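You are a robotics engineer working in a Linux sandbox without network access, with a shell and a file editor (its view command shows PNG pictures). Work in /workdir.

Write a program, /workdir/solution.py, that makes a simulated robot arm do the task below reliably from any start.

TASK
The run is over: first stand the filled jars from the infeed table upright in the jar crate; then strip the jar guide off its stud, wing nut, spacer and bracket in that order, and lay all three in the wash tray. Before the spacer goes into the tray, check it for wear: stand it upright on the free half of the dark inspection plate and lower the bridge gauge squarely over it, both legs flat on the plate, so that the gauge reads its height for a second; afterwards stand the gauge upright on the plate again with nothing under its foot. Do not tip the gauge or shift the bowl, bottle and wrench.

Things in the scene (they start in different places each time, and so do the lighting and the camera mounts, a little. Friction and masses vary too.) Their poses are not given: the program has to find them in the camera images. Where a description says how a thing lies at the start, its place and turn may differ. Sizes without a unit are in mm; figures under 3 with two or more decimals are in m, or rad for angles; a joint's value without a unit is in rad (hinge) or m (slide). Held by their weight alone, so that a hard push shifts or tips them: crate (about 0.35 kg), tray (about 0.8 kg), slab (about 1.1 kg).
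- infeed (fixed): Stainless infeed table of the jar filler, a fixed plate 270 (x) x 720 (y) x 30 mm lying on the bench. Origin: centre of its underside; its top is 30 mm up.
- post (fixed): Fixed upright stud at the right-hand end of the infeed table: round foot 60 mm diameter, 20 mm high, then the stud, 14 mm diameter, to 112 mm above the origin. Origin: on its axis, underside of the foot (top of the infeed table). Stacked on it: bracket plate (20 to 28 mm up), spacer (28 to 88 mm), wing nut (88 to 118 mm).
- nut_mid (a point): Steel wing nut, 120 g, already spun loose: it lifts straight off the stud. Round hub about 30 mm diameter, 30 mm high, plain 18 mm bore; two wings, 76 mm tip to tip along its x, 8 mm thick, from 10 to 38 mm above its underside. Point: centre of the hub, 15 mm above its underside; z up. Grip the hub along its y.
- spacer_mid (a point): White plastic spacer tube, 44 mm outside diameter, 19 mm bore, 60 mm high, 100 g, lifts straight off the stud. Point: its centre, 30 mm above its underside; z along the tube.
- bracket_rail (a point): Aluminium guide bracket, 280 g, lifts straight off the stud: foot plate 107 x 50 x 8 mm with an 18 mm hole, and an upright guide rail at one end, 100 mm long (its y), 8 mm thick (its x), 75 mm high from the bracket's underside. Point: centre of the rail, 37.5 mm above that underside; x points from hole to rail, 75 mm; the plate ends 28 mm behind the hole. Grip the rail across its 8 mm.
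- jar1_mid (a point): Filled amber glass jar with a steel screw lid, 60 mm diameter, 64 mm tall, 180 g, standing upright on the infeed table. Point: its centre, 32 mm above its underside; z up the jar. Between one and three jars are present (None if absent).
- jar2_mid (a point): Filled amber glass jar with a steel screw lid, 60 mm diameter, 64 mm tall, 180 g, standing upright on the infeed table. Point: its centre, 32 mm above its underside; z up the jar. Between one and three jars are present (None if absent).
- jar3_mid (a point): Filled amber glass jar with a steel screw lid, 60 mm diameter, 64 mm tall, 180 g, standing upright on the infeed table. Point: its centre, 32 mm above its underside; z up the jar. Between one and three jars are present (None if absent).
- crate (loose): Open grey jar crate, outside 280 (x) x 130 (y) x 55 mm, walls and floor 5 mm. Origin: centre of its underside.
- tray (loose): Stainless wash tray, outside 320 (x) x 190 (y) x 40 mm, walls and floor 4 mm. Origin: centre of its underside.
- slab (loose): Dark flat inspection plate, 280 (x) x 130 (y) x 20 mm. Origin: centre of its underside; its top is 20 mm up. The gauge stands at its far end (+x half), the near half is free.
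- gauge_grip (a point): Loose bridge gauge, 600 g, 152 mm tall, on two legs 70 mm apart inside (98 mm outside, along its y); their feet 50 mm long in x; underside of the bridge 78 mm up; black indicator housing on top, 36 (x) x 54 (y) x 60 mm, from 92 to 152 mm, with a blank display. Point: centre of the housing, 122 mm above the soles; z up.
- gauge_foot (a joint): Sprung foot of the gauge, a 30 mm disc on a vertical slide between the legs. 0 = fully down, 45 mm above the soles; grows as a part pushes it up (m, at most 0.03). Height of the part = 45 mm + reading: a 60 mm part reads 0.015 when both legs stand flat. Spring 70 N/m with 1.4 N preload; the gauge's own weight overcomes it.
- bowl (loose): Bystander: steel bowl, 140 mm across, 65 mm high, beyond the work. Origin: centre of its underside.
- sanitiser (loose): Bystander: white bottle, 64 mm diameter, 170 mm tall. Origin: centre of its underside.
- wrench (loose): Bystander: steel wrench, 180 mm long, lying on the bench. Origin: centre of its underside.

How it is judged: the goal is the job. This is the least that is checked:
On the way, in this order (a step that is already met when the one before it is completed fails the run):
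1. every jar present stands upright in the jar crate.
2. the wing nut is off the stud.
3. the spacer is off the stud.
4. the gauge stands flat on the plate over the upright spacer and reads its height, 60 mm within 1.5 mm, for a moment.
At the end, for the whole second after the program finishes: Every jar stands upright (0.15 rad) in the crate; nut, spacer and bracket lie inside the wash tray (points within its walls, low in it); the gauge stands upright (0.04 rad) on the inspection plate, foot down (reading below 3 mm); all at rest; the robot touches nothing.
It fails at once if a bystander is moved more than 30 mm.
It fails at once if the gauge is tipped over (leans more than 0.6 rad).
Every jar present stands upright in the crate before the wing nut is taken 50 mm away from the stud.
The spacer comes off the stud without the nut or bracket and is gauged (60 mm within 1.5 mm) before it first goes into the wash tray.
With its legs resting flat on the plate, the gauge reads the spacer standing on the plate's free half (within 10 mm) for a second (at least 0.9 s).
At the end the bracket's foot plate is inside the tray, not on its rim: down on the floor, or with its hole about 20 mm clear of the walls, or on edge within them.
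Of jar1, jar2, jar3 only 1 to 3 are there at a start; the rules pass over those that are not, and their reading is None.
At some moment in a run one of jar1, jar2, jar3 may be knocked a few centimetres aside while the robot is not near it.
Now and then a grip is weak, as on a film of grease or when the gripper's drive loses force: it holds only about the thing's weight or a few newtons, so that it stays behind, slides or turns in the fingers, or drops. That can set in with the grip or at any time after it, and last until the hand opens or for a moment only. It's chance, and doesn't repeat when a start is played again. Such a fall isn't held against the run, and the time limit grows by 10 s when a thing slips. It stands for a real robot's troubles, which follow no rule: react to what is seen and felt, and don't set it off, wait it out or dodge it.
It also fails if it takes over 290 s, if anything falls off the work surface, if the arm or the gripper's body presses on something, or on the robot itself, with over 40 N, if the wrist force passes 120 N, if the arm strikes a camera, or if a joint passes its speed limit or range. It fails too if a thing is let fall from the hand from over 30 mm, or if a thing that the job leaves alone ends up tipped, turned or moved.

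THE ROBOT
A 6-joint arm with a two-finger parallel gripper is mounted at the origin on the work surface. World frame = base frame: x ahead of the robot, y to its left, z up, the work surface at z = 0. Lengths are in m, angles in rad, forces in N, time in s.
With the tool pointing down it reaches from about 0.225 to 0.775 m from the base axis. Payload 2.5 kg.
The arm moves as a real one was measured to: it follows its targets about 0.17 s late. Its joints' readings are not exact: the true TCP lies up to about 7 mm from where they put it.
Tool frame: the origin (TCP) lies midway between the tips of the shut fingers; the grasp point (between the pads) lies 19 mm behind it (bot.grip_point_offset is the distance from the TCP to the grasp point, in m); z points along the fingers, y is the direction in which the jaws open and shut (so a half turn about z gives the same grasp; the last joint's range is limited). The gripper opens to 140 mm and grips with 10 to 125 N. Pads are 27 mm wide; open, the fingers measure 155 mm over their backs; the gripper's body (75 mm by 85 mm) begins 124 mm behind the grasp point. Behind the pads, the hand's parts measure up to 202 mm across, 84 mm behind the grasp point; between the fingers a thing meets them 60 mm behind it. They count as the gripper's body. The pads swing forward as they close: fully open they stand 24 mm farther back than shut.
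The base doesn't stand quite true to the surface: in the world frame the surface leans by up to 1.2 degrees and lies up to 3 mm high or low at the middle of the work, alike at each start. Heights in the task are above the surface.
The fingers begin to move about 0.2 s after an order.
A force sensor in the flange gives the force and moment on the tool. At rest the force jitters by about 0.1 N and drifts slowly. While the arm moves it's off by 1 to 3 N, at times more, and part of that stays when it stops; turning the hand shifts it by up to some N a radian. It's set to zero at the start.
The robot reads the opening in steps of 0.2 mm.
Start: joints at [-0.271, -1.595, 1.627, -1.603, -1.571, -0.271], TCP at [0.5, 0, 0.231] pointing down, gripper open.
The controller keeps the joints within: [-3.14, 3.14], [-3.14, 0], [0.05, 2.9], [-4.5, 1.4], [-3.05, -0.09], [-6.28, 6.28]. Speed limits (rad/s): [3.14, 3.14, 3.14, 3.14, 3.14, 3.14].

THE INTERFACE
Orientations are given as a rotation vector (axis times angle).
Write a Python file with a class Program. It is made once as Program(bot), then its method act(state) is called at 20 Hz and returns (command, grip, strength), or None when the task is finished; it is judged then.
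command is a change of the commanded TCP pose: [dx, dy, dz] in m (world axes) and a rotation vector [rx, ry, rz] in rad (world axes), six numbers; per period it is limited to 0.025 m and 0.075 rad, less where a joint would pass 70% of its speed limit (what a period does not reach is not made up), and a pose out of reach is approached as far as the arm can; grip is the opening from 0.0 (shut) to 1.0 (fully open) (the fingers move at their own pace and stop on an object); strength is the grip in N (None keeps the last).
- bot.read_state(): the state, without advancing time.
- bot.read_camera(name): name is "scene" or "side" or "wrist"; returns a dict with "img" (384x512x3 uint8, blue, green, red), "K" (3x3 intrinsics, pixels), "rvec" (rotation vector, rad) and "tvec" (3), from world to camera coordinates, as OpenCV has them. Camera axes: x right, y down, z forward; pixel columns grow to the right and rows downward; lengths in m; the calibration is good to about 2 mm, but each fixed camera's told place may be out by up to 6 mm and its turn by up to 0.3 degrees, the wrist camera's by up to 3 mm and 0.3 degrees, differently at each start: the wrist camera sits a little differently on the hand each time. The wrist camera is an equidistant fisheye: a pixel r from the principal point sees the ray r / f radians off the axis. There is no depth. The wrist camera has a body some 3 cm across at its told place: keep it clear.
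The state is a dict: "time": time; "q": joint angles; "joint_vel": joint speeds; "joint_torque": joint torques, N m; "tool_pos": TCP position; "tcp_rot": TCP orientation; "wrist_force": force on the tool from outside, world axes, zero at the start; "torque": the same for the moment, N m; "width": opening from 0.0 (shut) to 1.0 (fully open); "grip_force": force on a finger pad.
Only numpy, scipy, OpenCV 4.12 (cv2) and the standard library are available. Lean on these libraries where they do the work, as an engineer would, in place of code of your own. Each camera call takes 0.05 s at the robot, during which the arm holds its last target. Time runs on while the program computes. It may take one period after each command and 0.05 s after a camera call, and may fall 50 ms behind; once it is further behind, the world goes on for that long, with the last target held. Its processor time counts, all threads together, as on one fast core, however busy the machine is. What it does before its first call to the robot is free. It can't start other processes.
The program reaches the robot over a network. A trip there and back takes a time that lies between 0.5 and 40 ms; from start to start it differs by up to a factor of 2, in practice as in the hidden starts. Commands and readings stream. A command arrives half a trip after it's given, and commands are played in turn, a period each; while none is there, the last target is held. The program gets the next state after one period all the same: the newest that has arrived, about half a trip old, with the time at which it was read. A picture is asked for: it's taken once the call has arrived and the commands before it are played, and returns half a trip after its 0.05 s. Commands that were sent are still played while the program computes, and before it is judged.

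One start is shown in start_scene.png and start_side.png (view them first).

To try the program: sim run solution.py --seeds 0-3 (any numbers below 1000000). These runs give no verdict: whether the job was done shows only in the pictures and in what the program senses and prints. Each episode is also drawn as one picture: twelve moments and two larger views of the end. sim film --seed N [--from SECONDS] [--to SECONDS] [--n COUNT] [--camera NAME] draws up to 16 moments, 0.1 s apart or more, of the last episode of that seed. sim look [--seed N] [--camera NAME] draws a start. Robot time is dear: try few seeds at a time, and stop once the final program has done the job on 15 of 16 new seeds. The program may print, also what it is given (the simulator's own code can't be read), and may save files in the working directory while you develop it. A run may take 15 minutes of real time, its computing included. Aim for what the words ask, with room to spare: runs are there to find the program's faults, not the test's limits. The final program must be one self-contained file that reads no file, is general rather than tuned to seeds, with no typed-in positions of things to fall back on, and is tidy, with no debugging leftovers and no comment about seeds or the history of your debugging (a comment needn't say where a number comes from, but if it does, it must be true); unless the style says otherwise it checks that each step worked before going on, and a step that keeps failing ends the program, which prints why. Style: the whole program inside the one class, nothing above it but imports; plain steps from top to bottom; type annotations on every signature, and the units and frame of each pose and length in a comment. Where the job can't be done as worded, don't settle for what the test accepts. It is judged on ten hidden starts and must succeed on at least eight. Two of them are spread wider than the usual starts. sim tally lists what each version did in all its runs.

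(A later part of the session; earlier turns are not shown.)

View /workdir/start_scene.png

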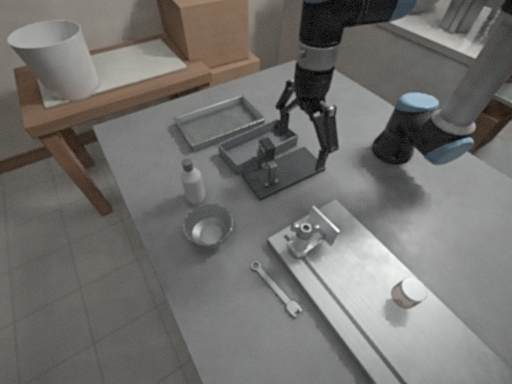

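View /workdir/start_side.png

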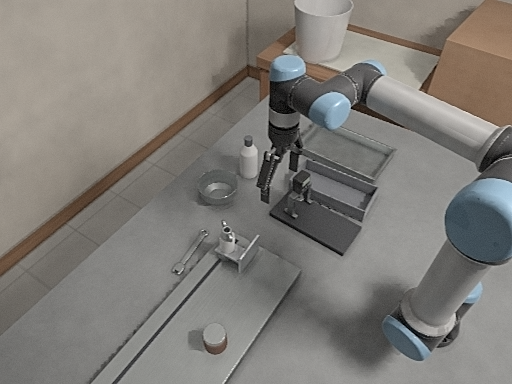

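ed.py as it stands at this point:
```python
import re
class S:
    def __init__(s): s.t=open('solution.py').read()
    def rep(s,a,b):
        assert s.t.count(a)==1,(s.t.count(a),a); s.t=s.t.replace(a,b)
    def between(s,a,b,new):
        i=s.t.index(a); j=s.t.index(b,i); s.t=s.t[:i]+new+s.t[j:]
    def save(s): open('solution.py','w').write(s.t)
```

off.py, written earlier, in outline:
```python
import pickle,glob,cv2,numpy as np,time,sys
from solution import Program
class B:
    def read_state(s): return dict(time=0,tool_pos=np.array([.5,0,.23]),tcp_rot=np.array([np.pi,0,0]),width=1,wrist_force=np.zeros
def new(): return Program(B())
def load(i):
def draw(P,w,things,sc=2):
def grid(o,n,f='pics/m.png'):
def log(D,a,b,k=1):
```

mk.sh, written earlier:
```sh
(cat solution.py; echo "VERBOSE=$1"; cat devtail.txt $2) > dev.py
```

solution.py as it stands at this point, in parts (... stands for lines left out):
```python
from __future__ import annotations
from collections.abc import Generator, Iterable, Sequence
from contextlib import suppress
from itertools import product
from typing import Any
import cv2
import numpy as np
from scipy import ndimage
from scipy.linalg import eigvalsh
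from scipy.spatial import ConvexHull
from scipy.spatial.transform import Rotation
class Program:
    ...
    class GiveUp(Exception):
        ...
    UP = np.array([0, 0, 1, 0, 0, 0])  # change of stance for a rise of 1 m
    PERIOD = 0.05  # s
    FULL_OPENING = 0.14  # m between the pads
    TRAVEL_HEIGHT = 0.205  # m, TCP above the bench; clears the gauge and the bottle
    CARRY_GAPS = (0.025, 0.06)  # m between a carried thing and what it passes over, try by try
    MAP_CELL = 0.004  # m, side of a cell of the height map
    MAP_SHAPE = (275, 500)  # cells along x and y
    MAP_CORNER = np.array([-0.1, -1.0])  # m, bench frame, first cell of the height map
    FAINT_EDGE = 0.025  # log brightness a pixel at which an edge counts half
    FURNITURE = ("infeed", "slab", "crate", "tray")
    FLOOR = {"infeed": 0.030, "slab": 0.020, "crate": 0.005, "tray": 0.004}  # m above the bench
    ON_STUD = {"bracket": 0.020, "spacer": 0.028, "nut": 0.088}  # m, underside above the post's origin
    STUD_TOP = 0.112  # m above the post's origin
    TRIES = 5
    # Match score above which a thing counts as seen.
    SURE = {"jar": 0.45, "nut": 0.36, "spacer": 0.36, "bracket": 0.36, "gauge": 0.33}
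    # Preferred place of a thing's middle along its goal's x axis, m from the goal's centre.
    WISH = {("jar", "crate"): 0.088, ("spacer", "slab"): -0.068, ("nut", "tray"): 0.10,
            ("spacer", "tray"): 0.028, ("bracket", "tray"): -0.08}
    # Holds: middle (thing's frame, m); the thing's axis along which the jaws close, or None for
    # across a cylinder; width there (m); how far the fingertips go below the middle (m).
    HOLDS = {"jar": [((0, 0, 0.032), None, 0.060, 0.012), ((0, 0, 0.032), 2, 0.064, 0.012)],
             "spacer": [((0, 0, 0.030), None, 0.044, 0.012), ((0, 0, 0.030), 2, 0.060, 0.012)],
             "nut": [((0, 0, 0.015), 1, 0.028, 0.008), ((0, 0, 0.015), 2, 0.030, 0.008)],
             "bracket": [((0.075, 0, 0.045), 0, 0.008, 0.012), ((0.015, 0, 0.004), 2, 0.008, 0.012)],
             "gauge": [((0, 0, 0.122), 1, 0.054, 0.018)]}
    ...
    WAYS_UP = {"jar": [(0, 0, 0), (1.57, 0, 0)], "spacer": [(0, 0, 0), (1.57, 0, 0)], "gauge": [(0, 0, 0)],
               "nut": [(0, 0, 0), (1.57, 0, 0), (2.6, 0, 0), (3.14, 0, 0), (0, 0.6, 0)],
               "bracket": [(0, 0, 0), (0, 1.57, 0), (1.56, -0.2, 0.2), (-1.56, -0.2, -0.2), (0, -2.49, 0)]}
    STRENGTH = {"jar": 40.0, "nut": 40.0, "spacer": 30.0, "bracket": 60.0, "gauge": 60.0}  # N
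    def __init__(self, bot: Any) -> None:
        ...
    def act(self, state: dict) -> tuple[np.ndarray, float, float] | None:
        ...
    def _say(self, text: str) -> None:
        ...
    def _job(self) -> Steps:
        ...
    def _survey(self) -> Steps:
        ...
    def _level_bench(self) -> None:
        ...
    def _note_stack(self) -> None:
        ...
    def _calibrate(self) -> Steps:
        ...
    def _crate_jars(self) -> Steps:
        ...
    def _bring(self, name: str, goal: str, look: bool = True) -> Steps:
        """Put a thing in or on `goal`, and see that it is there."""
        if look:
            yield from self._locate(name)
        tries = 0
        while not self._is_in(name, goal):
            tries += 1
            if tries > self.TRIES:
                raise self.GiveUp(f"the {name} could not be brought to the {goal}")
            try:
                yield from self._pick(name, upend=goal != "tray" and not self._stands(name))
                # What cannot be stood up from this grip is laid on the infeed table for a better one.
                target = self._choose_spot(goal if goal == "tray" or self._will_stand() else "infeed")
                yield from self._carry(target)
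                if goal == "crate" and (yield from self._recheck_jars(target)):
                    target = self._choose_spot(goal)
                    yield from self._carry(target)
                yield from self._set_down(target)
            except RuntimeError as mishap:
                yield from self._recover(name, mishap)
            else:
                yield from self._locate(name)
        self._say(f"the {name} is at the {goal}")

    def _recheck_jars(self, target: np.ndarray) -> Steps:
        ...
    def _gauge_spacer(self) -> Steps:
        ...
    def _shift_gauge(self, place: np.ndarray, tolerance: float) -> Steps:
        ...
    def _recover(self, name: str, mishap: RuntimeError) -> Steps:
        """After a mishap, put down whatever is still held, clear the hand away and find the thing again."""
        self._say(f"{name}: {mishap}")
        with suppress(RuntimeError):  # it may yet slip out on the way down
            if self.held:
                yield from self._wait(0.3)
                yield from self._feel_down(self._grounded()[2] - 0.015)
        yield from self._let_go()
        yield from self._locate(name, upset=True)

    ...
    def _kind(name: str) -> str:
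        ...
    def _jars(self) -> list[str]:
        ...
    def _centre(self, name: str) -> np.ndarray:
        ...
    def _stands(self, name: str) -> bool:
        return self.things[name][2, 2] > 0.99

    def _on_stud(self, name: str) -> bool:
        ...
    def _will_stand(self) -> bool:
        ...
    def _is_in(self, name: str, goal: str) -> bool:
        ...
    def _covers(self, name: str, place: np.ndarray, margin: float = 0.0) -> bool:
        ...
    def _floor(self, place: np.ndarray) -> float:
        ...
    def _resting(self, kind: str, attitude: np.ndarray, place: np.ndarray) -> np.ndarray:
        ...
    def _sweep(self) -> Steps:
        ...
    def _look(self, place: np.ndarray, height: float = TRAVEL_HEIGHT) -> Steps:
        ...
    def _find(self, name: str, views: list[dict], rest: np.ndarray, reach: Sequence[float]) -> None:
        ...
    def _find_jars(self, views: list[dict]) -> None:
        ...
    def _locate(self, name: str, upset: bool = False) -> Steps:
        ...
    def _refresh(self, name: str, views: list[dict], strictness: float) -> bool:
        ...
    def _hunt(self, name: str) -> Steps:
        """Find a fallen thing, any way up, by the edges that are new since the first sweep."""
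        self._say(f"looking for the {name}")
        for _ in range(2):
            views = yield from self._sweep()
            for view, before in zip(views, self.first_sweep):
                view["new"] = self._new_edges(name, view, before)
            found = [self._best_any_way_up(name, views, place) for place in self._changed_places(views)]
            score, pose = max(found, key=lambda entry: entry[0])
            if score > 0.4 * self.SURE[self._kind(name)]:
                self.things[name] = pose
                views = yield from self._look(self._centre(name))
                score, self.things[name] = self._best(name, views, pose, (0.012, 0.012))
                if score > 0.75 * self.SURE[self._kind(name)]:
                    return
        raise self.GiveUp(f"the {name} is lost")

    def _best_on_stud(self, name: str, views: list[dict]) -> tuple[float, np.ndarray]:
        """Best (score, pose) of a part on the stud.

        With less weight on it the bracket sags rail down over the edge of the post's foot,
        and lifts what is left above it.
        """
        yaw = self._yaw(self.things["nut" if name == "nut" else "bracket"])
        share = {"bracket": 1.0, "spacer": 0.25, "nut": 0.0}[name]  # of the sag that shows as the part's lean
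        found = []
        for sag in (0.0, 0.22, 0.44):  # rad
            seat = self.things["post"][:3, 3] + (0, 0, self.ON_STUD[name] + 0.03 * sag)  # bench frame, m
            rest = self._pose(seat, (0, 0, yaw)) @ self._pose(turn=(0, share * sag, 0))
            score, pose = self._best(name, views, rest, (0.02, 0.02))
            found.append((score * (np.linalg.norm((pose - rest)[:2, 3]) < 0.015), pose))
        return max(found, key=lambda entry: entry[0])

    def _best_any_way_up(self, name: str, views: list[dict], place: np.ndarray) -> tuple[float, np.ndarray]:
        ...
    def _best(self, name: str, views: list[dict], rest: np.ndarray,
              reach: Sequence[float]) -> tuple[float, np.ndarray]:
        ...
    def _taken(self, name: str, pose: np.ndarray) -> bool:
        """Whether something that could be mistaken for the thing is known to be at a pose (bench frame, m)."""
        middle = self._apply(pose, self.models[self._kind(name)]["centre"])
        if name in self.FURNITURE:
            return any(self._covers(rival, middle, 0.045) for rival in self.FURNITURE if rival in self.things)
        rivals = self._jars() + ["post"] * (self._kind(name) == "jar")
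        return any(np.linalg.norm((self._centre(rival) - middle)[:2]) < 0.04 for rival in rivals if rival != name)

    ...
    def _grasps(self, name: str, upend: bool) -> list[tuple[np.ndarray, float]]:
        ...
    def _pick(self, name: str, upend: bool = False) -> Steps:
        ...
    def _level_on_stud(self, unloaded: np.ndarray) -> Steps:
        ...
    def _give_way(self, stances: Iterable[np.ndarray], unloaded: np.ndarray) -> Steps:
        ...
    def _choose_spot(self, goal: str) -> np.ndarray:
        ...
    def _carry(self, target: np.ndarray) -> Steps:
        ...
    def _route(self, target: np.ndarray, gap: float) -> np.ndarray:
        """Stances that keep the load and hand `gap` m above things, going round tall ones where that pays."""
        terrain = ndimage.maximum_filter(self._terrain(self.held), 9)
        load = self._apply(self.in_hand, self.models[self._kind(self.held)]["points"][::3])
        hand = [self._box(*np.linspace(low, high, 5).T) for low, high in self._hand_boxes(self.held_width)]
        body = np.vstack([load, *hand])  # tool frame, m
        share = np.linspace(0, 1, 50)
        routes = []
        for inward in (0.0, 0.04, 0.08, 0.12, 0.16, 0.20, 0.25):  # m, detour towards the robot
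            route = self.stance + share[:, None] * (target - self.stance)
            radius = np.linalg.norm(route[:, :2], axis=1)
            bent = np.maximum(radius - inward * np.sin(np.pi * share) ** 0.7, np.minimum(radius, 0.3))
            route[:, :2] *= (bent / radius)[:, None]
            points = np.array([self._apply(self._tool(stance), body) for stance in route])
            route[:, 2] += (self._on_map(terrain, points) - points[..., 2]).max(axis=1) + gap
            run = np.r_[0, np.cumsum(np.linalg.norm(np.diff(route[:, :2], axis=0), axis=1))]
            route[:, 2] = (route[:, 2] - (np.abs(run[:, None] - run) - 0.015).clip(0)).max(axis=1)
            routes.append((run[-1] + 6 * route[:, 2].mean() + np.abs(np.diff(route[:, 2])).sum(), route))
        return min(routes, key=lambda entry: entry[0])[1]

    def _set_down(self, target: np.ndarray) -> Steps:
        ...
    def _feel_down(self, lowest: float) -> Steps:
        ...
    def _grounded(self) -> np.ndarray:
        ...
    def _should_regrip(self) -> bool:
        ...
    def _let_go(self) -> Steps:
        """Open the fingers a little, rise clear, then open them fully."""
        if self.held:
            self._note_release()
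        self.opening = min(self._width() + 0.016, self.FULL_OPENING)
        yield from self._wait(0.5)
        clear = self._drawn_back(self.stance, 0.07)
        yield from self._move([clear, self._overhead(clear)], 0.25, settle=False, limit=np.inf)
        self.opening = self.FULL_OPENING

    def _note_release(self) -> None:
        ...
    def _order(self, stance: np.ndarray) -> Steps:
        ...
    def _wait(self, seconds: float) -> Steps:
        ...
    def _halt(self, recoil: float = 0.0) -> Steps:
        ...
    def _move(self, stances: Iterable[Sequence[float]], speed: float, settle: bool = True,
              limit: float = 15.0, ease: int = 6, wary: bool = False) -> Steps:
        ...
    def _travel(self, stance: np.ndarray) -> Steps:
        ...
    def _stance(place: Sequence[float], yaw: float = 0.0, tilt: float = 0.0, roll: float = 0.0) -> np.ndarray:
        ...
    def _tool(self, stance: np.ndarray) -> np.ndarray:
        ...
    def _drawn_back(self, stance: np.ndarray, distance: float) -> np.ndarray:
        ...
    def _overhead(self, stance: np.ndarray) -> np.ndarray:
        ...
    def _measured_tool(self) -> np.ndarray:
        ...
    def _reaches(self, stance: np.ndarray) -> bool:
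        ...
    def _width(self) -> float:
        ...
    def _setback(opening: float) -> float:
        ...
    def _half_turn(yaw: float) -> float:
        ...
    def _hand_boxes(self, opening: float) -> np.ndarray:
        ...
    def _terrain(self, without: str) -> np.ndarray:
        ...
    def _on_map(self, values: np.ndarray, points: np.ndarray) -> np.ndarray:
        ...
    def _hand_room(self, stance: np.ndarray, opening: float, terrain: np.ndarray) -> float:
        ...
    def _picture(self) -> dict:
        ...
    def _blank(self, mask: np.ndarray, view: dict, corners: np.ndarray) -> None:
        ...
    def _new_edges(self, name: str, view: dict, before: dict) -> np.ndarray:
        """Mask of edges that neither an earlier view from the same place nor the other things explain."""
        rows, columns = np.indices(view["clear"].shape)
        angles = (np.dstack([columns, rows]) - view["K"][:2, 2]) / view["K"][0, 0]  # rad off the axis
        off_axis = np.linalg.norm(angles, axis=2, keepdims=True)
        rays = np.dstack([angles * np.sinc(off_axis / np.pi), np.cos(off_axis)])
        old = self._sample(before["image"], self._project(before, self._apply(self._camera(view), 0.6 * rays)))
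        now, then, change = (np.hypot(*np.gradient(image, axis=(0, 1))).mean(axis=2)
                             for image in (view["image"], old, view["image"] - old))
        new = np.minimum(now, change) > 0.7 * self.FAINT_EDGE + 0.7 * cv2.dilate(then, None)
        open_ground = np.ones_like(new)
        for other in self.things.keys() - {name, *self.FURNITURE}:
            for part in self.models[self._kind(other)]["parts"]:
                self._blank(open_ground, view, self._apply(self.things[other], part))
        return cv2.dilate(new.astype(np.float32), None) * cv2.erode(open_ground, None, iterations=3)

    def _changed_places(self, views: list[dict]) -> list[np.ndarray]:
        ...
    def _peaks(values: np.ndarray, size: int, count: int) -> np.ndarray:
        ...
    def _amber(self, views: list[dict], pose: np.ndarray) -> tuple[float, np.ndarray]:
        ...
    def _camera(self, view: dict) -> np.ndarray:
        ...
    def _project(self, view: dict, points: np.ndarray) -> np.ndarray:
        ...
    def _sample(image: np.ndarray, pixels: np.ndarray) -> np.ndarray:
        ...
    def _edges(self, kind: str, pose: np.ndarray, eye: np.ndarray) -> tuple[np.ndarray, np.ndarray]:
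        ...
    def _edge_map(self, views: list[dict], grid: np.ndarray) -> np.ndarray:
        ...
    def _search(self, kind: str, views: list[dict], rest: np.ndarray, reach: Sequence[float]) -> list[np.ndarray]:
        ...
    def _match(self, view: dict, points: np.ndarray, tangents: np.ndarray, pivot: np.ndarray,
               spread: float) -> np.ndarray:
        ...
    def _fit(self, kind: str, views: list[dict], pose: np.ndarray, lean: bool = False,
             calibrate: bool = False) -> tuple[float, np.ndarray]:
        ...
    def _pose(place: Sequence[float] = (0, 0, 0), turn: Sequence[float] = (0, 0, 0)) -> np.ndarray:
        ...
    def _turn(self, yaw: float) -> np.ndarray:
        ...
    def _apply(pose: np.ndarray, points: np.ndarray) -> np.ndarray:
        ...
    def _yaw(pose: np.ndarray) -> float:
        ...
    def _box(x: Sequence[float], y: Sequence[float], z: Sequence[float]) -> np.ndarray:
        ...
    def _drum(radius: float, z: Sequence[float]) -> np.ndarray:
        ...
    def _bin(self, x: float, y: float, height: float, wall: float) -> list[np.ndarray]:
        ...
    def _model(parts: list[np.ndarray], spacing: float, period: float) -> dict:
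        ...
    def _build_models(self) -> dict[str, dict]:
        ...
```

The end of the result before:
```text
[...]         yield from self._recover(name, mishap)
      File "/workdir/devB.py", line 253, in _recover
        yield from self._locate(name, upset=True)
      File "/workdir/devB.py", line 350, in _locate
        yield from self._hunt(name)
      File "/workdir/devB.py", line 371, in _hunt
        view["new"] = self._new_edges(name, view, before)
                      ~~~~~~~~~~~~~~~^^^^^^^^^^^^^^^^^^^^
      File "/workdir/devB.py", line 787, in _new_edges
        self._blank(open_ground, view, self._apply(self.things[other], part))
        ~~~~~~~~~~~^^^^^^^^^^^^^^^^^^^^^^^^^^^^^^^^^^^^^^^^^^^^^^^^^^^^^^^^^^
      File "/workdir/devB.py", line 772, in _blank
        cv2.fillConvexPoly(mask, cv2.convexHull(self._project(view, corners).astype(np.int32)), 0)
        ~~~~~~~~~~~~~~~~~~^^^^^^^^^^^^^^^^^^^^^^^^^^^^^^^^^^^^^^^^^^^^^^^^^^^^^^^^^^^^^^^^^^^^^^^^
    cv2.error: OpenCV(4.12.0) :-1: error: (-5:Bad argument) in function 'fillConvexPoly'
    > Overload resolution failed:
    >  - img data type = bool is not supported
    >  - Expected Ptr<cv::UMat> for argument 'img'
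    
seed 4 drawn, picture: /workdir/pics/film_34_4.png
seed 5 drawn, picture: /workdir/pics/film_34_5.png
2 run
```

```bash
cd /workdir; python3 - <<'E'
from ed import S
s=S()
s.rep('np.ones_like(new)','np.ones_like(view["clear"])')
s.rep('upend=goal != "tray" and not self._stands(name))','upend=goal != "tray" and self.things[name][2, 2] < 0.85)')
s.rep('self.things[name][2, 2] > 0.99\n','self.things[name][2, 2] > 0.993\n')
s.save()
E
cat > t7.py <<'E'
from off import *
o=[]
for i in sys.argv[1:]:
    D=load(i); P=new(); V=D['V']; W=V[-7:]; v=W[-1]; P.bench,P.mount,P.things=v['bench'],v['mount'],v['things']
    name=[l[2] for l in D['L'] if l[2]][-1]; t=time.time()
    for a,b in zip(W,V): a['new']=P._new_edges(name,a,b)
    pl=P._changed_places(W); print(name,pl,time.time()-t)
    F=[P._best_any_way_up(name,W,p) for p in pl]
    for s,p in F: print('  ',round(s,2),p[:3,3],p[:3,2])
    print(time.time()-t)
    s,p=max(F,key=lambda a:a[0])
    W=sorted(W, key=lambda view: np.linalg.norm(P._project(view, pl[0]) - (256, 110)))
    m=W[0]['raw'].copy(); m[...,2][W[0]['new']>0]=255
    o+=[draw(P,W[0],[(name,p)],1),m,draw(P,V[-8],[(name,p)],1)]
grid([cv2.resize(a[:270],None,fx=1.3,fy=1.3) for a in o],3)
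E
OMP_NUM_THREADS=1 python3 t7.py 790511 790528 912062 911847
```

View /workdir/pics/m.png

```text
nut [array([0.68, 0.04, 0.04]), array([0.496, 0.144, 0.04 ]), array([ 0.384, -0.14 ,  0.04 ])] 0.9362447261810303
   0.54 [0.693 0.031 0.018] [-0.579  0.815  0.027]
   0.07 [0.5   0.152 0.039] [0. 0. 1.]
   0.04 [ 0.43  -0.132  0.044] [ 0.008  0.014 -1.   ]
5.6536149978637695
jar1 [array([ 0.432, -0.092,  0.04 ]), array([ 0.232, -0.776,  0.04 ]), array([ 0.796, -0.148,  0.04 ])] 0.7417488098144531
   0.53 [ 0.449 -0.097  0.025] [0. 0. 1.]
   0.02 [ 0.249 -0.724 -0.002] [0. 0. 1.]
   0.01 [ 0.794 -0.107  0.028] [ 0.061 -0.997  0.047]
2.1735732555389404
spacer [array([0.464, 0.24 , 0.04 ]), array([ 0.584, -0.056,  0.04 ]), array([ 0.612, -0.436,  0.04 ])] 0.8591439723968506
   0.63 [0.496 0.248 0.049] [-0.939  0.342  0.024]
   0.13 [ 0.566 -0.05   0.039] [-0.051  0.99  -0.13 ]
   0.07 [ 0.605 -0.421 -0.   ] [0. 0. 1.]
2.1453537940979004
spacer [array([ 0.528, -0.244,  0.04 ]), array([0.5  , 0.116, 0.04 ]), array([ 0.6  , -0.428,  0.04 ])] 0.6994936466217041
   0.14 [ 0.544 -0.235  0.012] [-0.986 -0.148  0.071]
   0.08 [0.524 0.092 0.029] [0. 0. 1.]
   0.07 [ 0.626 -0.383  0.023] [-0.07  -0.966  0.248]
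1.7757716178894043
```

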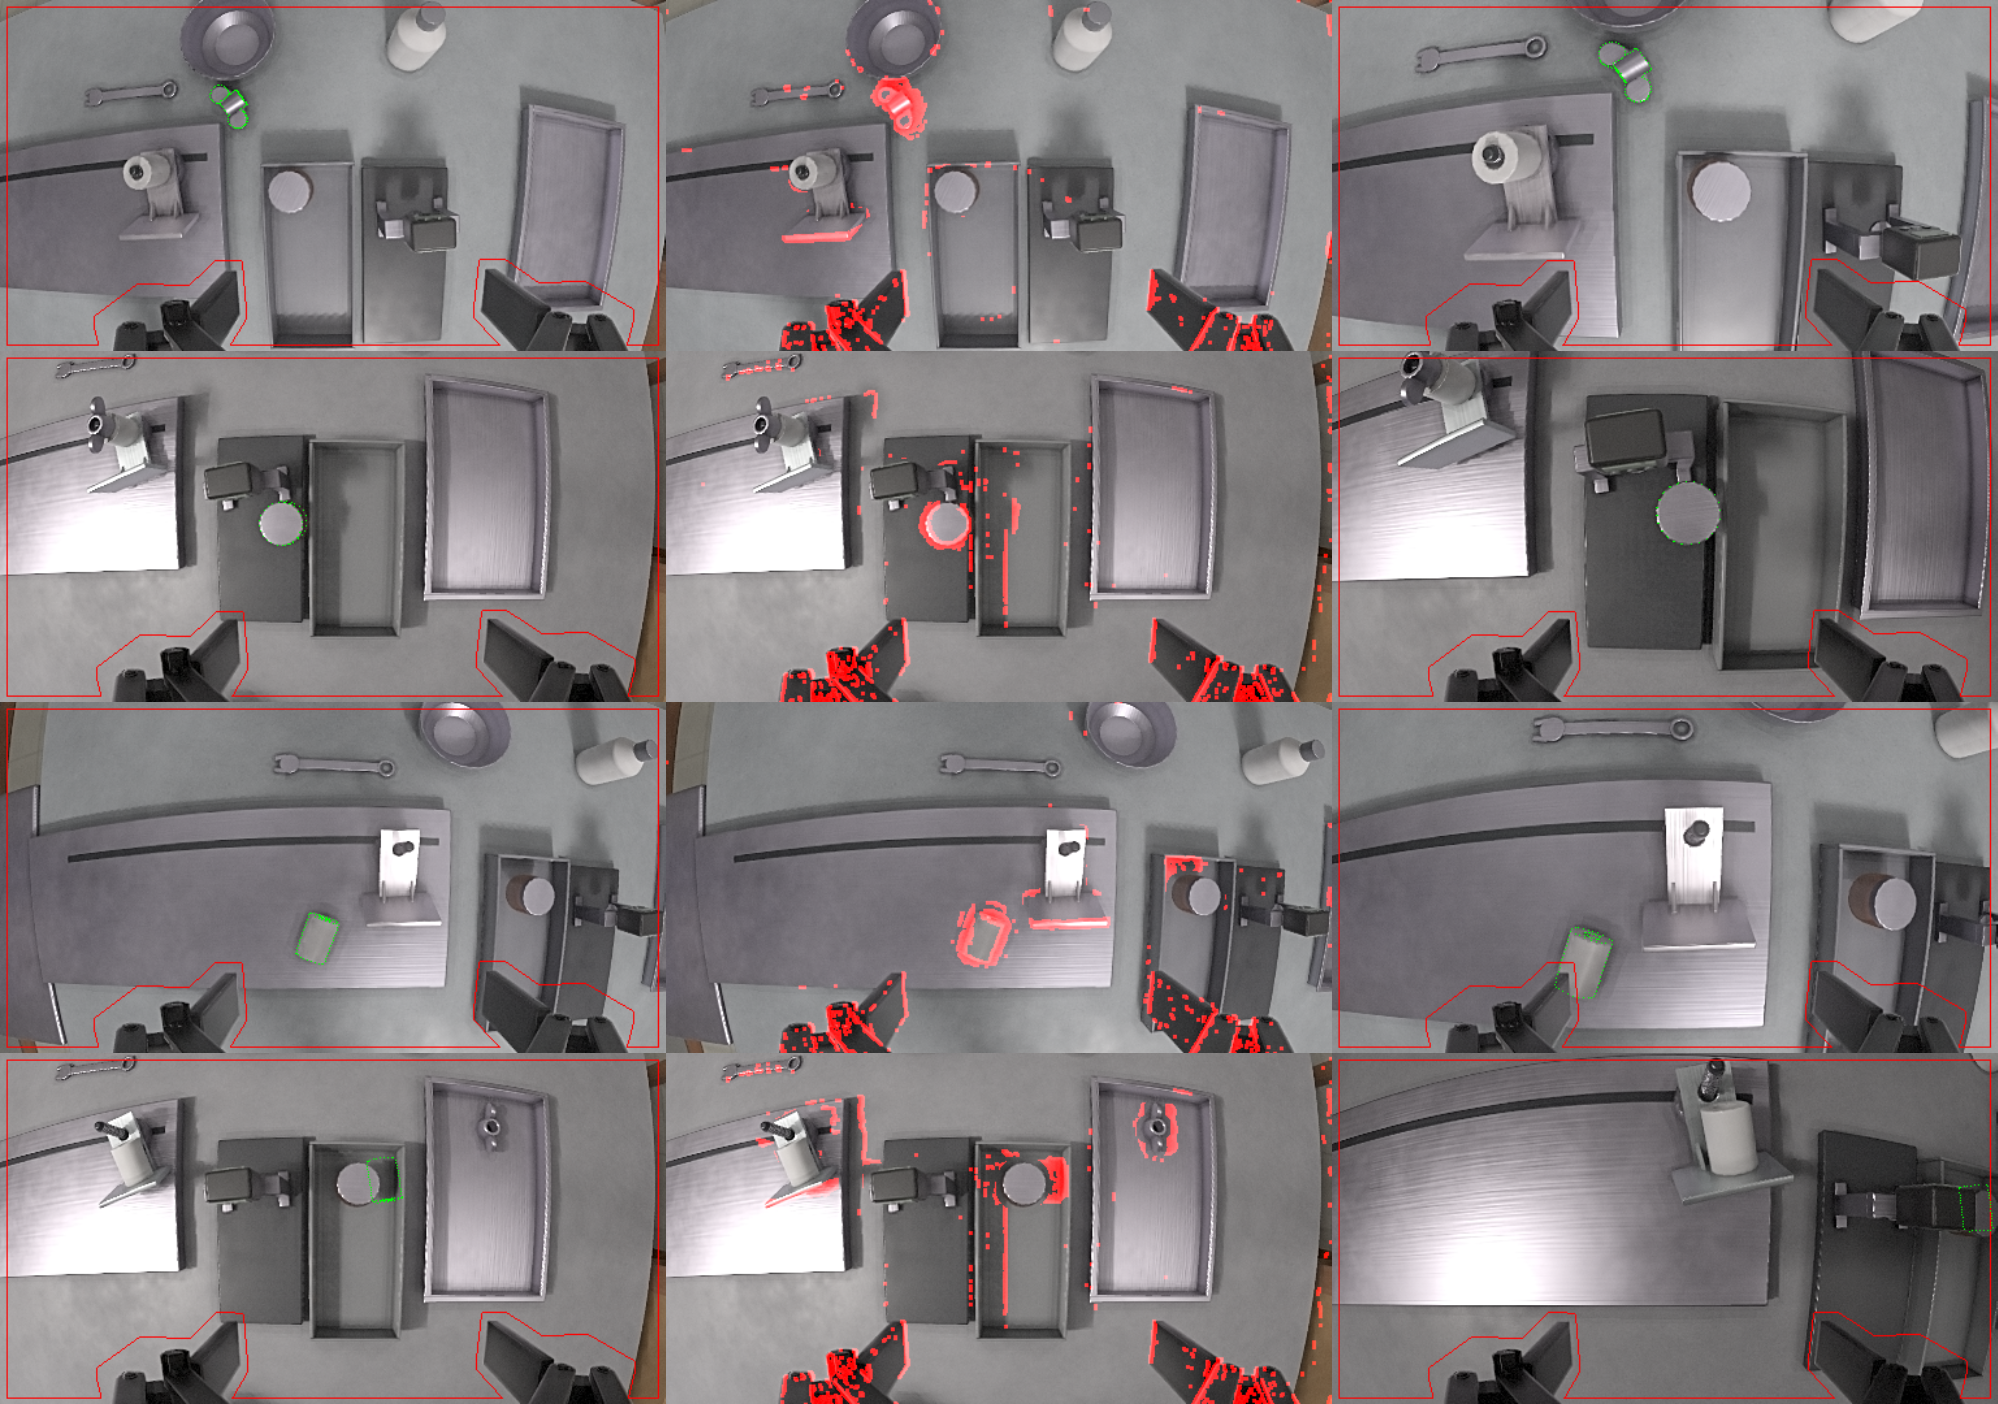

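```bash
cd /workdir; python3 - <<'E'
from ed import S
s=S()
s.between('        for inward in (0.0','        return min(routes','''        # Detours towards the robot: their depth (m), and how late along the way they bulge.
        for inward, late in product((0.0, 0.05, 0.10, 0.16, 0.24), (0.7, 1.0, 1.6)):
            route = self.stance + share[:, None] * (target - self.stance)
            radius = np.linalg.norm(route[:, :2], axis=1)
            bent = np.maximum(radius - inward * np.sin(np.pi * share ** late), np.minimum(radius, nearest))
            route[:, :2] *= (bent / radius)[:, None]
            ground = self._on_map(terrain, turned + route[:, None, :3])
            route[:, 2] = (ground - turned[..., 2]).max(axis=1) + gap
            run = np.r_[0, np.cumsum(np.linalg.norm(np.diff(route[:, :2], axis=0), axis=1))]
            route[:, 2] = (route[:, 2] - (np.abs(run[:, None] - run) - 0.015).clip(0)).max(axis=1)  # 45 degree ramps
            routes.append((np.diff(run) @ (1 + (ground[1:, :len(load)].max(axis=1) / 0.04) ** 2), route))
''')
s.rep('''        routes = []
''','''        turned = np.array([body @ self._tool(stance)[:3, :3].T for stance in np.linspace(self.stance, target, 50)])
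        nearest = 0.5 if target[4] else 0.3  # m from the base axis; a leaning hand needs more room
        routes = []
''')
s.rep('for rival in self.FURNITURE if rival in self.things)','for rival in self.things.keys() & self.FURNITURE - {name})')
s.rep('''            return any(self._covers(rival, middle, 0.045) for rival in self.things.keys() & self.FURNITURE - {name})''','''            rivals = [rival for rival in self.FURNITURE if rival != name and rival in self.things]
            return any(self._covers(rival, middle, 0.045) for rival in rivals)''')
s.rep('''            for view, before in zip''','''            for struck in {"crate", "tray", "gauge"} - {name}:
                self._refresh(struck, views[:5], 1.0)
            for view, before in zip''')
s.rep('"gauge": 0.33}','"gauge": 0.33, "crate": 0.45, "tray": 0.5}')
s.rep('''            found = [self._best_any_way_up(name, views, place) for place in self._changed_places(views)]
''','''            found = []
            for place in self._changed_places(views):
                found.append(self._best_any_way_up(name, views, place))
                if found[-1][0] > self.SURE[self._kind(name)]:
                    break
''')
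s.rep('score > 0.4 * self.SURE','score > 0.5 * self.SURE')
s.rep('''        if self.held:
                yield from self._wait(0.3)
''','''        if self.held:
                yield from self._wait(0.3)
''')
s.save()
E
cat > x3.txt <<'E'
    def _bring(s,name,goal,look=True):
        if name.startswith('jar') and not hasattr(s,'laid'):
            s.laid=1
            yield from s._wait(4)
            yield from s._locate(name); up=s.things[name]
            s.things[name]=up@s._pose((0,0,.064),(np.pi,0,0))
            yield from s._pick(name,True); t=s._choose_spot('infeed'); yield from s._carry(t); yield from s._set_down(t)
            s._say('TEST laid down'); s.things[name]=up
        yield from super()._bring(name,goal,look)
E
sed "s/PLANX/{'spacer':20}/" x2.txt > x.txt; cat x3.txt >> x.txt; sh mk.sh 1 x.txt; cp dev.py devA.py
sed "s/PLANX/{'nut':25,'gauge':25,'bracket':32}/" x2.txt > x.txt; sh mk.sh 1 x.txt; cp dev.py devB.py
(sim run devA.py --seeds 4-5 > a.log; sim run devB.py --seeds 4-5 > b.log); cat a.log b.log | grep -v ' 9\.. s  best' | grep -v 'best.* 0\.[012]. \[' | cut -c1-110
```

```text
seed 4: ran (211.42 s, 7.23 s of it while the program computed)
  peaks (forces smoothed over 0.04 s; joint_speed as a share of its limit): {'wrist_N': 20.38, 'joint_speed': 
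  printed:
    id 21183887
    mount [0.679 1.23  0.   ] bench [0.    0.008 1.   ] [ 0.5   -0.    -0.002]
      25.4 s  best jar1 0.85 [514.9 289.9  29.3] yaw 0.04 d [-0.9 -0.1 -0.9]
      35.3 s  let go jar1 [521.3 392.   67.3] w 57.8
      36.7 s  TEST laid down
      42.2 s  looking for the jar1
      52.7 s  best gauge 0.49 [ 512.  -217.7   21.7] yaw 0.07 d [-1.2 -0.8  0.1]
      52.7 s  best tray 0.62 [ 521.5 -496.     1.5] yaw -0.04 d [-1.2 -0.6  1.5]
      52.7 s  best crate 0.59 [452.1 -71.4  -2.1] yaw 0.02 d [-1.3 -0.7 -2.1]
      52.7 s  best jar1 0.36 [518.9 422.3  84.2] yaw -0.03 d [-1.1 -5.7 54.2]
      52.7 s  best jar1 0.48 [519.7 390.3  63.9] yaw -3.11 d [ -0.3 -69.7   4.2]
      56.1 s  best jar1 0.46 [520.  444.5  75.6] yaw 0.01 d [ 0.3 54.2 11.6]
      68.9 s  let go jar1 [530.7 -64.5  15.3] w 57.6
      73.6 s  best jar1 0.72 [530.9 -74.7   7.4] yaw 0.28 d [-1.4 -4.4  2.4]
      73.6 s  the jar1 is at the crate
      79.3 s  best nut 0.55 [589.6 146.3 124. ] yaw 1.29 d [-1.1  0.3  4.9]
      79.3 s  best nut 0.35 [589.2 146.3 123.3] yaw 0.12 d [-1.6  0.3 -2.5]
      88.5 s  nut: the grip has gone weak
      94.1 s  let go nut [ 572.2 -320.     4.2] w 28.2
      98.6 s  best nut 0.55 [ 570.2 -319.8    4.1] yaw 1.28 d [-2.   0.2  4.1]
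     108.8 s  let go nut [ 566.8 -467.9    9. ] w 27.4
     113.3 s  best nut 0.55 [ 564.6 -466.9    8.3] yaw 1.27 d [-2.2  0.9  4.3]
     113.3 s  the nut is at the tray
     116.9 s  best spacer 0.52 [589.5 147.2  71.9] yaw -2.99 d [-1.3  1.2 12.8]
     116.9 s  best spacer 0.62 [591.1 147.   71.9] yaw 3.08 d [0.4 1.  6.2]
     116.9 s  best spacer 0.63 [596.5 151.9  72.6] yaw -3.01 d [5.8 5.9 0.3]
     123.8 s  TEST DROP spacer at [0.534 0.07  0.169 0.005 0.    0.   ]
     124.5 s  spacer: it slipped out of the fingers
     127.8 s  best spacer 0.80 [511.2  19.1   1.9] yaw -3.01 d [27.1  5.7  1.9]
     127.8 s  best jar1 0.64 [531.9 -77.    8.6] yaw 0.20 d [ 1.  -2.3  1.2]
     138.6 s  let go spacer [ 379.5 -215.2   21.9] w 43.8
     143.3 s  best spacer 0.84 [ 376.9 -214.9   23.1] yaw -3.07 d [-2.7  0.2  3.1]
     143.3 s  the spacer is at the slab
     145.6 s  best gauge 0.49 [ 511.9 -217.3   22.1] yaw 0.08 d [-0.1  0.3  0.4]
     154.4 s  let go gauge [ 376.9 -215.1   21.7] w 53.0
     157.6 s  best gauge 0.52 [ 376.4 -214.5   22.3] yaw 0.02 d [-0.5  0.5  2.3]
     166.5 s  let go gauge [ 517.1 -212.    23.3] w 53.0
     169.7 s  best gauge 0.53 [ 516.9 -211.6   20.1] yaw 0.02 d [-0.2  0.3  0.1]
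     172.1 s  best spacer 0.85 [ 376.9 -214.9   23.1] yaw -3.14 d [0.  0.  0.1]
     172.1 s  the spacer is gauged
     181.0 s  let go spacer [ 501.8 -495.6    9.3] w 43.6
     184.7 s  best spacer 0.80 [ 501.8 -495.5    9.1] yaw 3.04 d [0.1 0.1 5.1]
     184.7 s  the spacer is at the tray
     188.4 s  best bracket 0.59 [594.  147.1  66. ] yaw -3.11 d [3.3 1.1 8.3]
     188.4 s  best bracket 0.59 [594.  147.1  66. ] yaw -3.11 d [3.3 1.1 1.7]
     206.2 s  let go bracket [ 438.3 -467.8    8.5] w 6.5
     209.6 s  best bracket 0.56 [ 435.9 -468.2    8.8] yaw -1.60 d [-2.8 -0.4  4.8]
     209.6 s  the bracket is at the tray
     209.6 s  job done
seed 5: ran (250.09 s, 10.08 s of it while the program computed)
  peaks (forces smoothed over 0.04 s; joint_speed as a share of its limit): {'wrist_N': 25.39, 'joint_speed': 
  printed:
    id 21183555
    mount [-0.368  1.415  0.   ] bench [0.    0.009 1.   ] [ 0.5   -0.    -0.002]
      26.2 s  best jar1 0.70 [578.3 291.6  32. ] yaw -0.20 d [ 60.7 -16.3   0.1]
      36.0 s  let go jar1 [520.7 401.5  65.8] w 57.8
      37.5 s  TEST laid down
      42.9 s  looking for the jar1
      53.5 s  best tray 0.68 [ 504.8 -397.9    0.8] yaw -0.00 d [-1.4  0.   0.8]
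      53.5 s  best gauge 0.55 [497.2 -50.4  22.1] yaw 0.04 d [-1.2  0.3  0.3]
      53.5 s  best crate 0.65 [ 423.2 -196.6    0.4] yaw -0.01 d [-1.3 -0.   0.4]
      53.5 s  best jar1 0.46 [522.  401.4  66.2] yaw -3.14 d [ -2.  -30.6   6.5]
      57.0 s  best jar1 0.44 [521.7 406.   58.8] yaw -3.12 d [-0.3  4.6 -7.4]
      65.0 s  let go jar1 [520.7 401.6  59. ] w 63.4
      68.6 s  best jar1 0.42 [519.4 411.3  59.6] yaw -3.11 d [-2.2  5.4  0.8]
      70.9 s  best jar1 0.47 [520. 411.  58.] yaw -3.10 d [-1.6  5.1 -0.8]
      79.3 s  let go jar1 [520.7 401.6  58.2] w 63.4
      82.9 s  best jar1 0.46 [518.9 465.5  64. ] yaw 0.01 d [-1.8 63.8 -0.8]
      97.2 s  let go jar1 [ 494.6 -197.2   10.8] w 57.5
     103.4 s  best jar1 0.79 [ 492.8 -198.9    9.2] yaw -1.32 d [-2.1 -1.8  4.2]
     103.4 s  the jar1 is at the crate
     109.5 s  best nut 0.52 [593.4 143.9 124.2] yaw -0.01 d [-0.1  0.2  2.2]
     109.5 s  best nut 0.52 [593.4 143.9 124.2] yaw -0.01 d [-0.1  0.2 -4.4]
     109.5 s  best nut 0.36 [593.4 147.3 136.7] yaw -0.01 d [-0.1  3.6  1.5]
     120.0 s  let go nut [ 597.3 -398.5   10.3] w 27.2
     123.7 s  best nut 0.57 [ 597.5 -398.9   10.6] yaw -0.02 d [ 0.2 -0.5  6.6]
     123.7 s  the nut is at the tray
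     127.1 s  best spacer 0.54 [593.2 144.3  71. ] yaw -3.08 d [-0.3  0.7  9. ]
     127.1 s  best spacer 0.63 [599.3 145.1  72. ] yaw -3.08 d [5.9 1.5 3.4]
     127.1 s  best spacer 0.62 [600.  145.3  72. ] yaw -2.86 d [ 6.6  1.7 -3.2]
     134.2 s  TEST DROP spacer at [ 0.501  0.116  0.167 -0.001  0.     0.   ]
     134.5 s  spacer: the grip has gone weak
     138.1 s  looking for the spacer
     148.3 s  best tray 0.69 [ 504.8 -397.9    0.7] yaw -0.00 d [ 0.  0. -0.]
     148.3 s  best gauge 0.54 [497.1 -50.3  22.2] yaw 0.04 d [-0.   0.1  0.2]
     148.3 s  best crate 0.66 [ 423.2 -196.4    0.6] yaw -0.00 d [-0.   0.2  0.2]
     148.3 s  best spacer 0.73 [426.9 118.4  47.7] yaw -1.72 d [ 14.9 -23.6  -4.3]
     151.6 s  best spacer 0.83 [428.4 118.   51.9] yaw -1.73 d [ 1.5 -0.4  4.1]
     160.5 s  let go spacer [520.4 463.3  53.6] w 41.7
     165.2 s  best spacer 0.70 [520.9 464.5  53.5] yaw 3.14 d [0.5 1.2 1.7]
     176.6 s  let go spacer [373.9 -53.5  24.2] w 41.4
     181.6 s  best spacer 0.86 [372.3 -51.   22.5] yaw 2.99 d [-1.5  2.   2.5]
     181.6 s  the spacer is at the slab
     183.9 s  best gauge 0.57 [497.2 -50.6  20.6] yaw 0.05 d [ 0.1 -0.3 -1.6]
     193.0 s  let go gauge [372.4 -51.1  20.1] w 53.2
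     196.2 s  best gauge 0.58 [371.6 -51.5  19.6] yaw -0.02 d [-0.7 -0.4 -0.4]
     205.3 s  let go gauge [511.4 -55.1  20.6] w 53.2
     208.5 s  best gauge 0.57 [511.5 -55.7  22. ] yaw -0.02 d [ 0.2 -0.6  2. ]
     210.8 s  best spacer 0.84 [372.4 -51.   22.8] yaw 3.00 d [ 0.  -0.   0.3]
     210.8 s  the spacer is gauged
     221.4 s  let go spacer [ 529.2 -362.3   10.6] w 41.6
     225.2 s  best spacer 0.81 [ 529.5 -362.3    9.1] yaw 3.00 d [0.3 0.  5.1]
     225.2 s  the spacer is at the tray
     228.5 s  best bracket 0.35 [579.2 140.4  57.9] yaw -2.87 d [-14.2  -3.3   4. ]
     228.5 s  best bracket 0.69 [597.9 144.9  68.3] yaw -2.89 d [4.5 1.2 7.7]
     228.5 s  best bracket 0.68 [597.9 144.8  68.3] yaw -2.89 d [4.4 1.2 1.1]
     245.0 s  let go bracket [ 425.6 -372.4    7. ] w 6.5
     248.4 s  best bracket 0.75 [ 425.3 -372.7    8.3] yaw -1.58 d [ 0.5 -0.3  4.3]
     248.4 s  the bracket is at the tray
     248.4 s  job done
seed 4 drawn, picture: /workdir/pics/film_36_4.png
seed 5 drawn, picture: /workdir/pics/film_36_5.png
2 run
seed 4: ran (227.99 s, 21.17 s of it while the program computed)
  peaks (forces smoothed over 0.04 s; joint_speed as a share of its limit): {'wrist_N': 70.5, 'joint_speed': 0
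  printed:
    id 21669716
    mount [0.645 1.228 0.   ] bench [0.    0.008 1.   ] [ 0.5   -0.    -0.002]
      21.8 s  best jar1 0.85 [514.9 289.9  29.3] yaw 0.05 d [-0.9 -0.1 -0.8]
      32.6 s  let go jar1 [533.6 -69.6   4.5] w 59.0
      36.2 s  best jar1 0.73 [532.9 -69.6   7.4] yaw -0.03 d [-0.7 -0.   2.4]
      36.2 s  the jar1 is at the crate
      42.0 s  best nut 0.54 [589.6 146.2 123.9] yaw 1.29 d [-1.1  0.2  4.7]
      42.0 s  best nut 0.32 [589.1 146.2 123.5] yaw 0.11 d [-1.6  0.1 -2.2]
      49.2 s  TEST DROP nut at [0.587 0.018 0.103 1.177 0.    0.   ]
      49.9 s  nut: it slipped out of the fingers
      53.8 s  best jar1 0.72 [532.4 -69.6   7.5] yaw -0.09 d [-0.5 -0.1  0.1]
      53.8 s  looking for the nut
      63.7 s  best crate 0.61 [452.  -71.3  -2.3] yaw 0.01 d [-1.5 -0.6 -2.3]
      63.7 s  best gauge 0.49 [ 512.  -217.6   21.7] yaw 0.07 d [-1.1 -0.7  0.1]
      63.7 s  best tray 0.62 [ 521.5 -496.     1.5] yaw -0.04 d [-1.2 -0.6  1.5]
      70.2 s  best nut 0.47 [602.5   6.1  22.7] yaw 0.88 d [-38.  -19.6   8.1]
      82.1 s  let go nut [ 561.3 -461.8   27.4] w 27.4
      85.8 s  best nut 0.40 [ 542.9 -475.4   11.3] yaw 0.59 d [-18.3 -13.5 -11. ]
      85.8 s  the nut is at the tray
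      89.1 s  best spacer 0.51 [589.5 147.2  72. ] yaw -2.95 d [-1.2  1.1 12.9]
      89.1 s  best spacer 0.61 [591.6 147.7  72.2] yaw 3.11 d [0.9 1.7 6.5]
      89.1 s  best spacer 0.64 [596.7 151.8  72.7] yaw -3.01 d [6.  5.7 0.3]
      94.5 s  spacer: it slipped out of the fingers
      97.7 s  best spacer 0.53 [589.7 147.1  71.6] yaw -3.01 d [-1.   1.1 12.4]
      97.7 s  best spacer 0.60 [595.6 151.   71.9] yaw 3.00 d [4.9 4.9 6.2]
      97.7 s  best spacer 0.62 [593.8 150.   71.7] yaw -2.96 d [ 3.1  3.9 -0.7]
     108.8 s  let go spacer [ 381.7 -213.6   23.3] w 41.9
     112.4 s  best spacer 0.85 [ 379.  -215.1   23. ] yaw -3.03 d [-0.5 -0.   3. ]
     112.4 s  the spacer is at the slab
     114.6 s  best gauge 0.49 [ 511.9 -217.4   20.4] yaw 0.08 d [-0.1  0.2 -1.4]
     120.3 s  TEST DROP gauge at [ 0.436 -0.214  0.162  0.021  0.     0.   ]
     121.5 s  gauge: something is in the way
     122.2 s  let go gauge [ 407.7 -214.9   60.9] w 50.8
     125.3 s  best gauge 0.47 [ 423.4 -213.7   23.1] yaw 0.05 d [15.7  1.2  3.1]
     133.3 s  let go gauge [ 379.  -215.1   23.3] w 53.0
     136.5 s  best gauge 0.49 [ 378.2 -214.4   23.5] yaw 0.02 d [-0.7  0.6  3.5]
     145.2 s  let go gauge [ 517.3 -212.1   24.5] w 53.0
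     148.4 s  best gauge 0.52 [ 517.3 -211.4   23.1] yaw 0.02 d [0.1 0.6 3.1]
     150.7 s  best spacer 0.87 [ 375.4 -215.3   23. ] yaw -2.99 d [-3.6 -0.2 -0. ]
     150.7 s  the spacer is gauged
     160.8 s  let go spacer [ 500.5 -531.7    9.3] w 42.2
     164.4 s  best spacer 0.79 [ 500.5 -531.4    9.3] yaw -2.92 d [0.  0.2 5.3]
     164.4 s  the spacer is at the tray
     168.2 s  best bracket 0.59 [594.  147.2  65.9] yaw -3.10 d [3.3 1.2 8.2]
     168.2 s  best bracket 0.59 [594.  147.2  65.9] yaw -3.10 d [3.3 1.2 1.6]
     179.6 s  TEST DROP bracket at [ 0.369  0.012  0.111 -1.347  0.     0.   ]
     184.1 s  bracket: something is in the way
     184.8 s  let go bracket [ 462.8 -465.5   87.5] w 5.0
     188.2 s  best bracket 0.70 [ 433.6 -439.3    9.5] yaw -2.00 d [-29.5  26.3   5.5]
     196.5 s  bracket: something is in the way
     197.8 s  let go bracket [ 463.4 -466.2   59.6] w 6.7
     201.3 s  best bracket 0.41 [ 441.  -461.9    9.1] yaw -1.93 d [-22.3   4.2   5.1]
     201.3 s  looking for the bracket
     211.8 s  best bracket 0.33 [ 648.3 -320.8   42.3] yaw 1.47 d [ 37.  -35.3  11. ]
     211.8 s  best bracket 0.31 [ 443.9 -464.8   20.6] yaw -1.99 d [  1.4 -16.8  16.6]
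     211.8 s  best bracket 0.41 [ 456.9 -493.7   93.6] yaw -1.37 d [ 26.4 -45.7  10.6]
     211.8 s  best bracket 0.44 [ 468.8 -478.6   43.1] yaw -1.95 d [ 25.5 -68.1   7.8]
     225.8 s  best bracket 0.45 [ 476.1 -461.2   51.8] yaw -1.80 d [ 7.3 17.3  8.8]
     225.8 s  the bracket is at the tray
     225.8 s  job done
seed 5: ran (211.81 s, 7.59 s of it while the program computed)
  peaks (forces smoothed over 0.04 s; joint_speed as a share of its limit): {'wrist_N': 29.54, 'joint_speed': 
  printed:
    id 21669784
    mount [-0.288  1.463  0.   ] bench [0.    0.009 1.   ] [ 0.5   -0.    -0.002]
      21.8 s  best jar1 0.75 [516.1 308.4  33.8] yaw -0.01 d [-1.6  0.4  1.8]
      33.8 s  let go jar1 [ 505.  -197.4    8.3] w 58.8
      37.4 s  best jar1 0.78 [ 531.  -207.2   10.7] yaw -0.00 d [26.1 -9.8  5.7]
      37.4 s  the jar1 is at the crate
      43.5 s  best nut 0.51 [593.3 143.8 124.1] yaw -0.01 d [-0.   0.2  2.1]
      43.5 s  best nut 0.51 [593.3 143.8 124.1] yaw -0.01 d [-0.   0.2 -4.5]
      43.5 s  best nut 0.34 [593.4 146.9 135.7] yaw -0.02 d [0.1 3.2 0.4]
      49.8 s  TEST DROP nut at [ 0.595  0.013  0.103 -0.01   0.     0.   ]
      50.4 s  nut: it slipped out of the fingers
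      53.9 s  looking for the nut
      63.7 s  best tray 0.68 [ 504.7 -398.     0.7] yaw -0.00 d [-1.5 -0.   0.7]
      63.7 s  best crate 0.67 [ 429.7 -197.4    0.3] yaw -0.01 d [ 5.1 -0.8  0.3]
      63.7 s  best gauge 0.55 [496.9 -50.5  22.1] yaw 0.04 d [-1.5  0.2  0.4]
      63.7 s  best nut 0.57 [689.  -86.8  17.7] yaw 2.03 d [ -7.  -29.8   3.2]
      63.7 s  best nut 0.32 [ 717.5 -100.3   27.9] yaw 2.80 d [ 21.5 -34.1  -6.5]
      63.7 s  best nut 0.34 [693.8 -81.4  31.1] yaw -1.43 d [-2.2 -5.4 -6.9]
      63.7 s  best nut 0.31 [704.7 -97.9   9.6] yaw -0.12 d [ 19.4 -21.9   1.6]
      67.8 s  best nut 0.57 [688.4 -85.5  18.2] yaw 2.01 d [-0.5  1.3  0.5]
      71.8 s  nut: something is in the way
      76.1 s  best nut 0.61 [688.4 -85.4  18.8] yaw 2.01 d [-0.   0.1  0.6]
      86.6 s  let go nut [ 588.6 -407.9   22.8] w 28.2
      91.0 s  best nut 0.54 [ 587.8 -407.7   22.8] yaw 2.06 d [-0.9  0.2  4.2]
      91.0 s  the nut is at the tray
      94.0 s  best spacer 0.57 [593.1 144.2  71.1] yaw -3.12 d [-0.2  0.5  9. ]
      94.0 s  best spacer 0.64 [599.5 145.   72.1] yaw -3.09 d [6.2 1.4 3.5]
      94.0 s  best spacer 0.63 [600.8 145.4  72. ] yaw -2.87 d [ 7.4  1.8 -3.2]
     104.7 s  let go spacer [376.8 -52.3  25.1] w 41.7
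     108.3 s  best spacer 0.84 [374.2 -53.   22.8] yaw -3.12 d [ 0.6 -0.3  2.8]
     108.3 s  the spacer is at the slab
     110.6 s  best gauge 0.56 [497.  -50.7  21.4] yaw 0.05 d [ 0.2 -0.3 -0.7]
     116.2 s  TEST DROP gauge at [ 0.421 -0.054  0.162 -0.018  0.     0.   ]
     117.4 s  gauge: something is in the way
     118.1 s  let go gauge [392.9 -53.6  60.9] w 50.8
     121.2 s  best gauge 0.53 [408.4 -54.2  20.5] yaw -0.00 d [15.6 -0.7  0.5]
     129.4 s  let go gauge [374.2 -53.1  20.5] w 53.2
     132.6 s  best gauge 0.58 [373.3 -53.6  19.9] yaw -0.03 d [-0.8 -0.5 -0.1]
     141.5 s  let go gauge [511.3 -55.1  20.9] w 53.2
     144.8 s  best gauge 0.57 [511.4 -55.5  20.2] yaw -0.01 d [ 0.1 -0.5  0.2]
     147.1 s  best spacer 0.86 [363.7 -52.8  22.7] yaw -3.06 d [-10.5   0.1  -0. ]
     147.1 s  the spacer is at the slab
     156.5 s  let go gauge [363.7 -53.   19.6] w 53.2
     159.7 s  best gauge 0.58 [362.8 -53.4  19.7] yaw -0.02 d [-0.9 -0.5 -0.3]
     168.9 s  let go gauge [511.2 -55.   20.8] w 53.2
     172.1 s  best gauge 0.57 [511.3 -55.6  20.9] yaw -0.02 d [ 0.1 -0.6  0.9]
     174.5 s  best spacer 0.85 [363.6 -52.9  22.8] yaw -2.98 d [-0.  -0.1  0.1]
     174.5 s  the spacer is gauged
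     183.6 s  let go spacer [ 533.  -398.4    8.6] w 41.7
     187.3 s  best spacer 0.83 [ 533.3 -398.2    9.2] yaw -2.83 d [0.3 0.1 5.2]
     187.3 s  the spacer is at the tray
     190.6 s  best bracket 0.33 [579.  140.3  56. ] yaw -2.85 d [-14.3  -3.4   1.9]
     190.6 s  best bracket 0.69 [597.7 144.9  67.4] yaw -2.88 d [4.4 1.2 6.7]
     190.6 s  best bracket 0.68 [597.7 144.9  67.3] yaw -2.88 d [4.4 1.2 0.1]
     202.1 s  TEST DROP bracket at [ 0.372  0.012  0.09  -1.058  0.     0.   ]
     206.0 s  bracket: something is in the way
     206.7 s  let go bracket [ 425.5 -372.7   43.1] w 3.9
     210.1 s  best bracket 0.73 [ 414.1 -372.8    4.4] yaw -1.57 d [-10.5  -0.2   0.4]
     210.1 s  the bracket is at the tray
     210.1 s  job done
seed 4 drawn, picture: /workdir/pics/film_38_4.png
seed 5 drawn, picture: /workdir/pics/film_38_5.png
2 run
```

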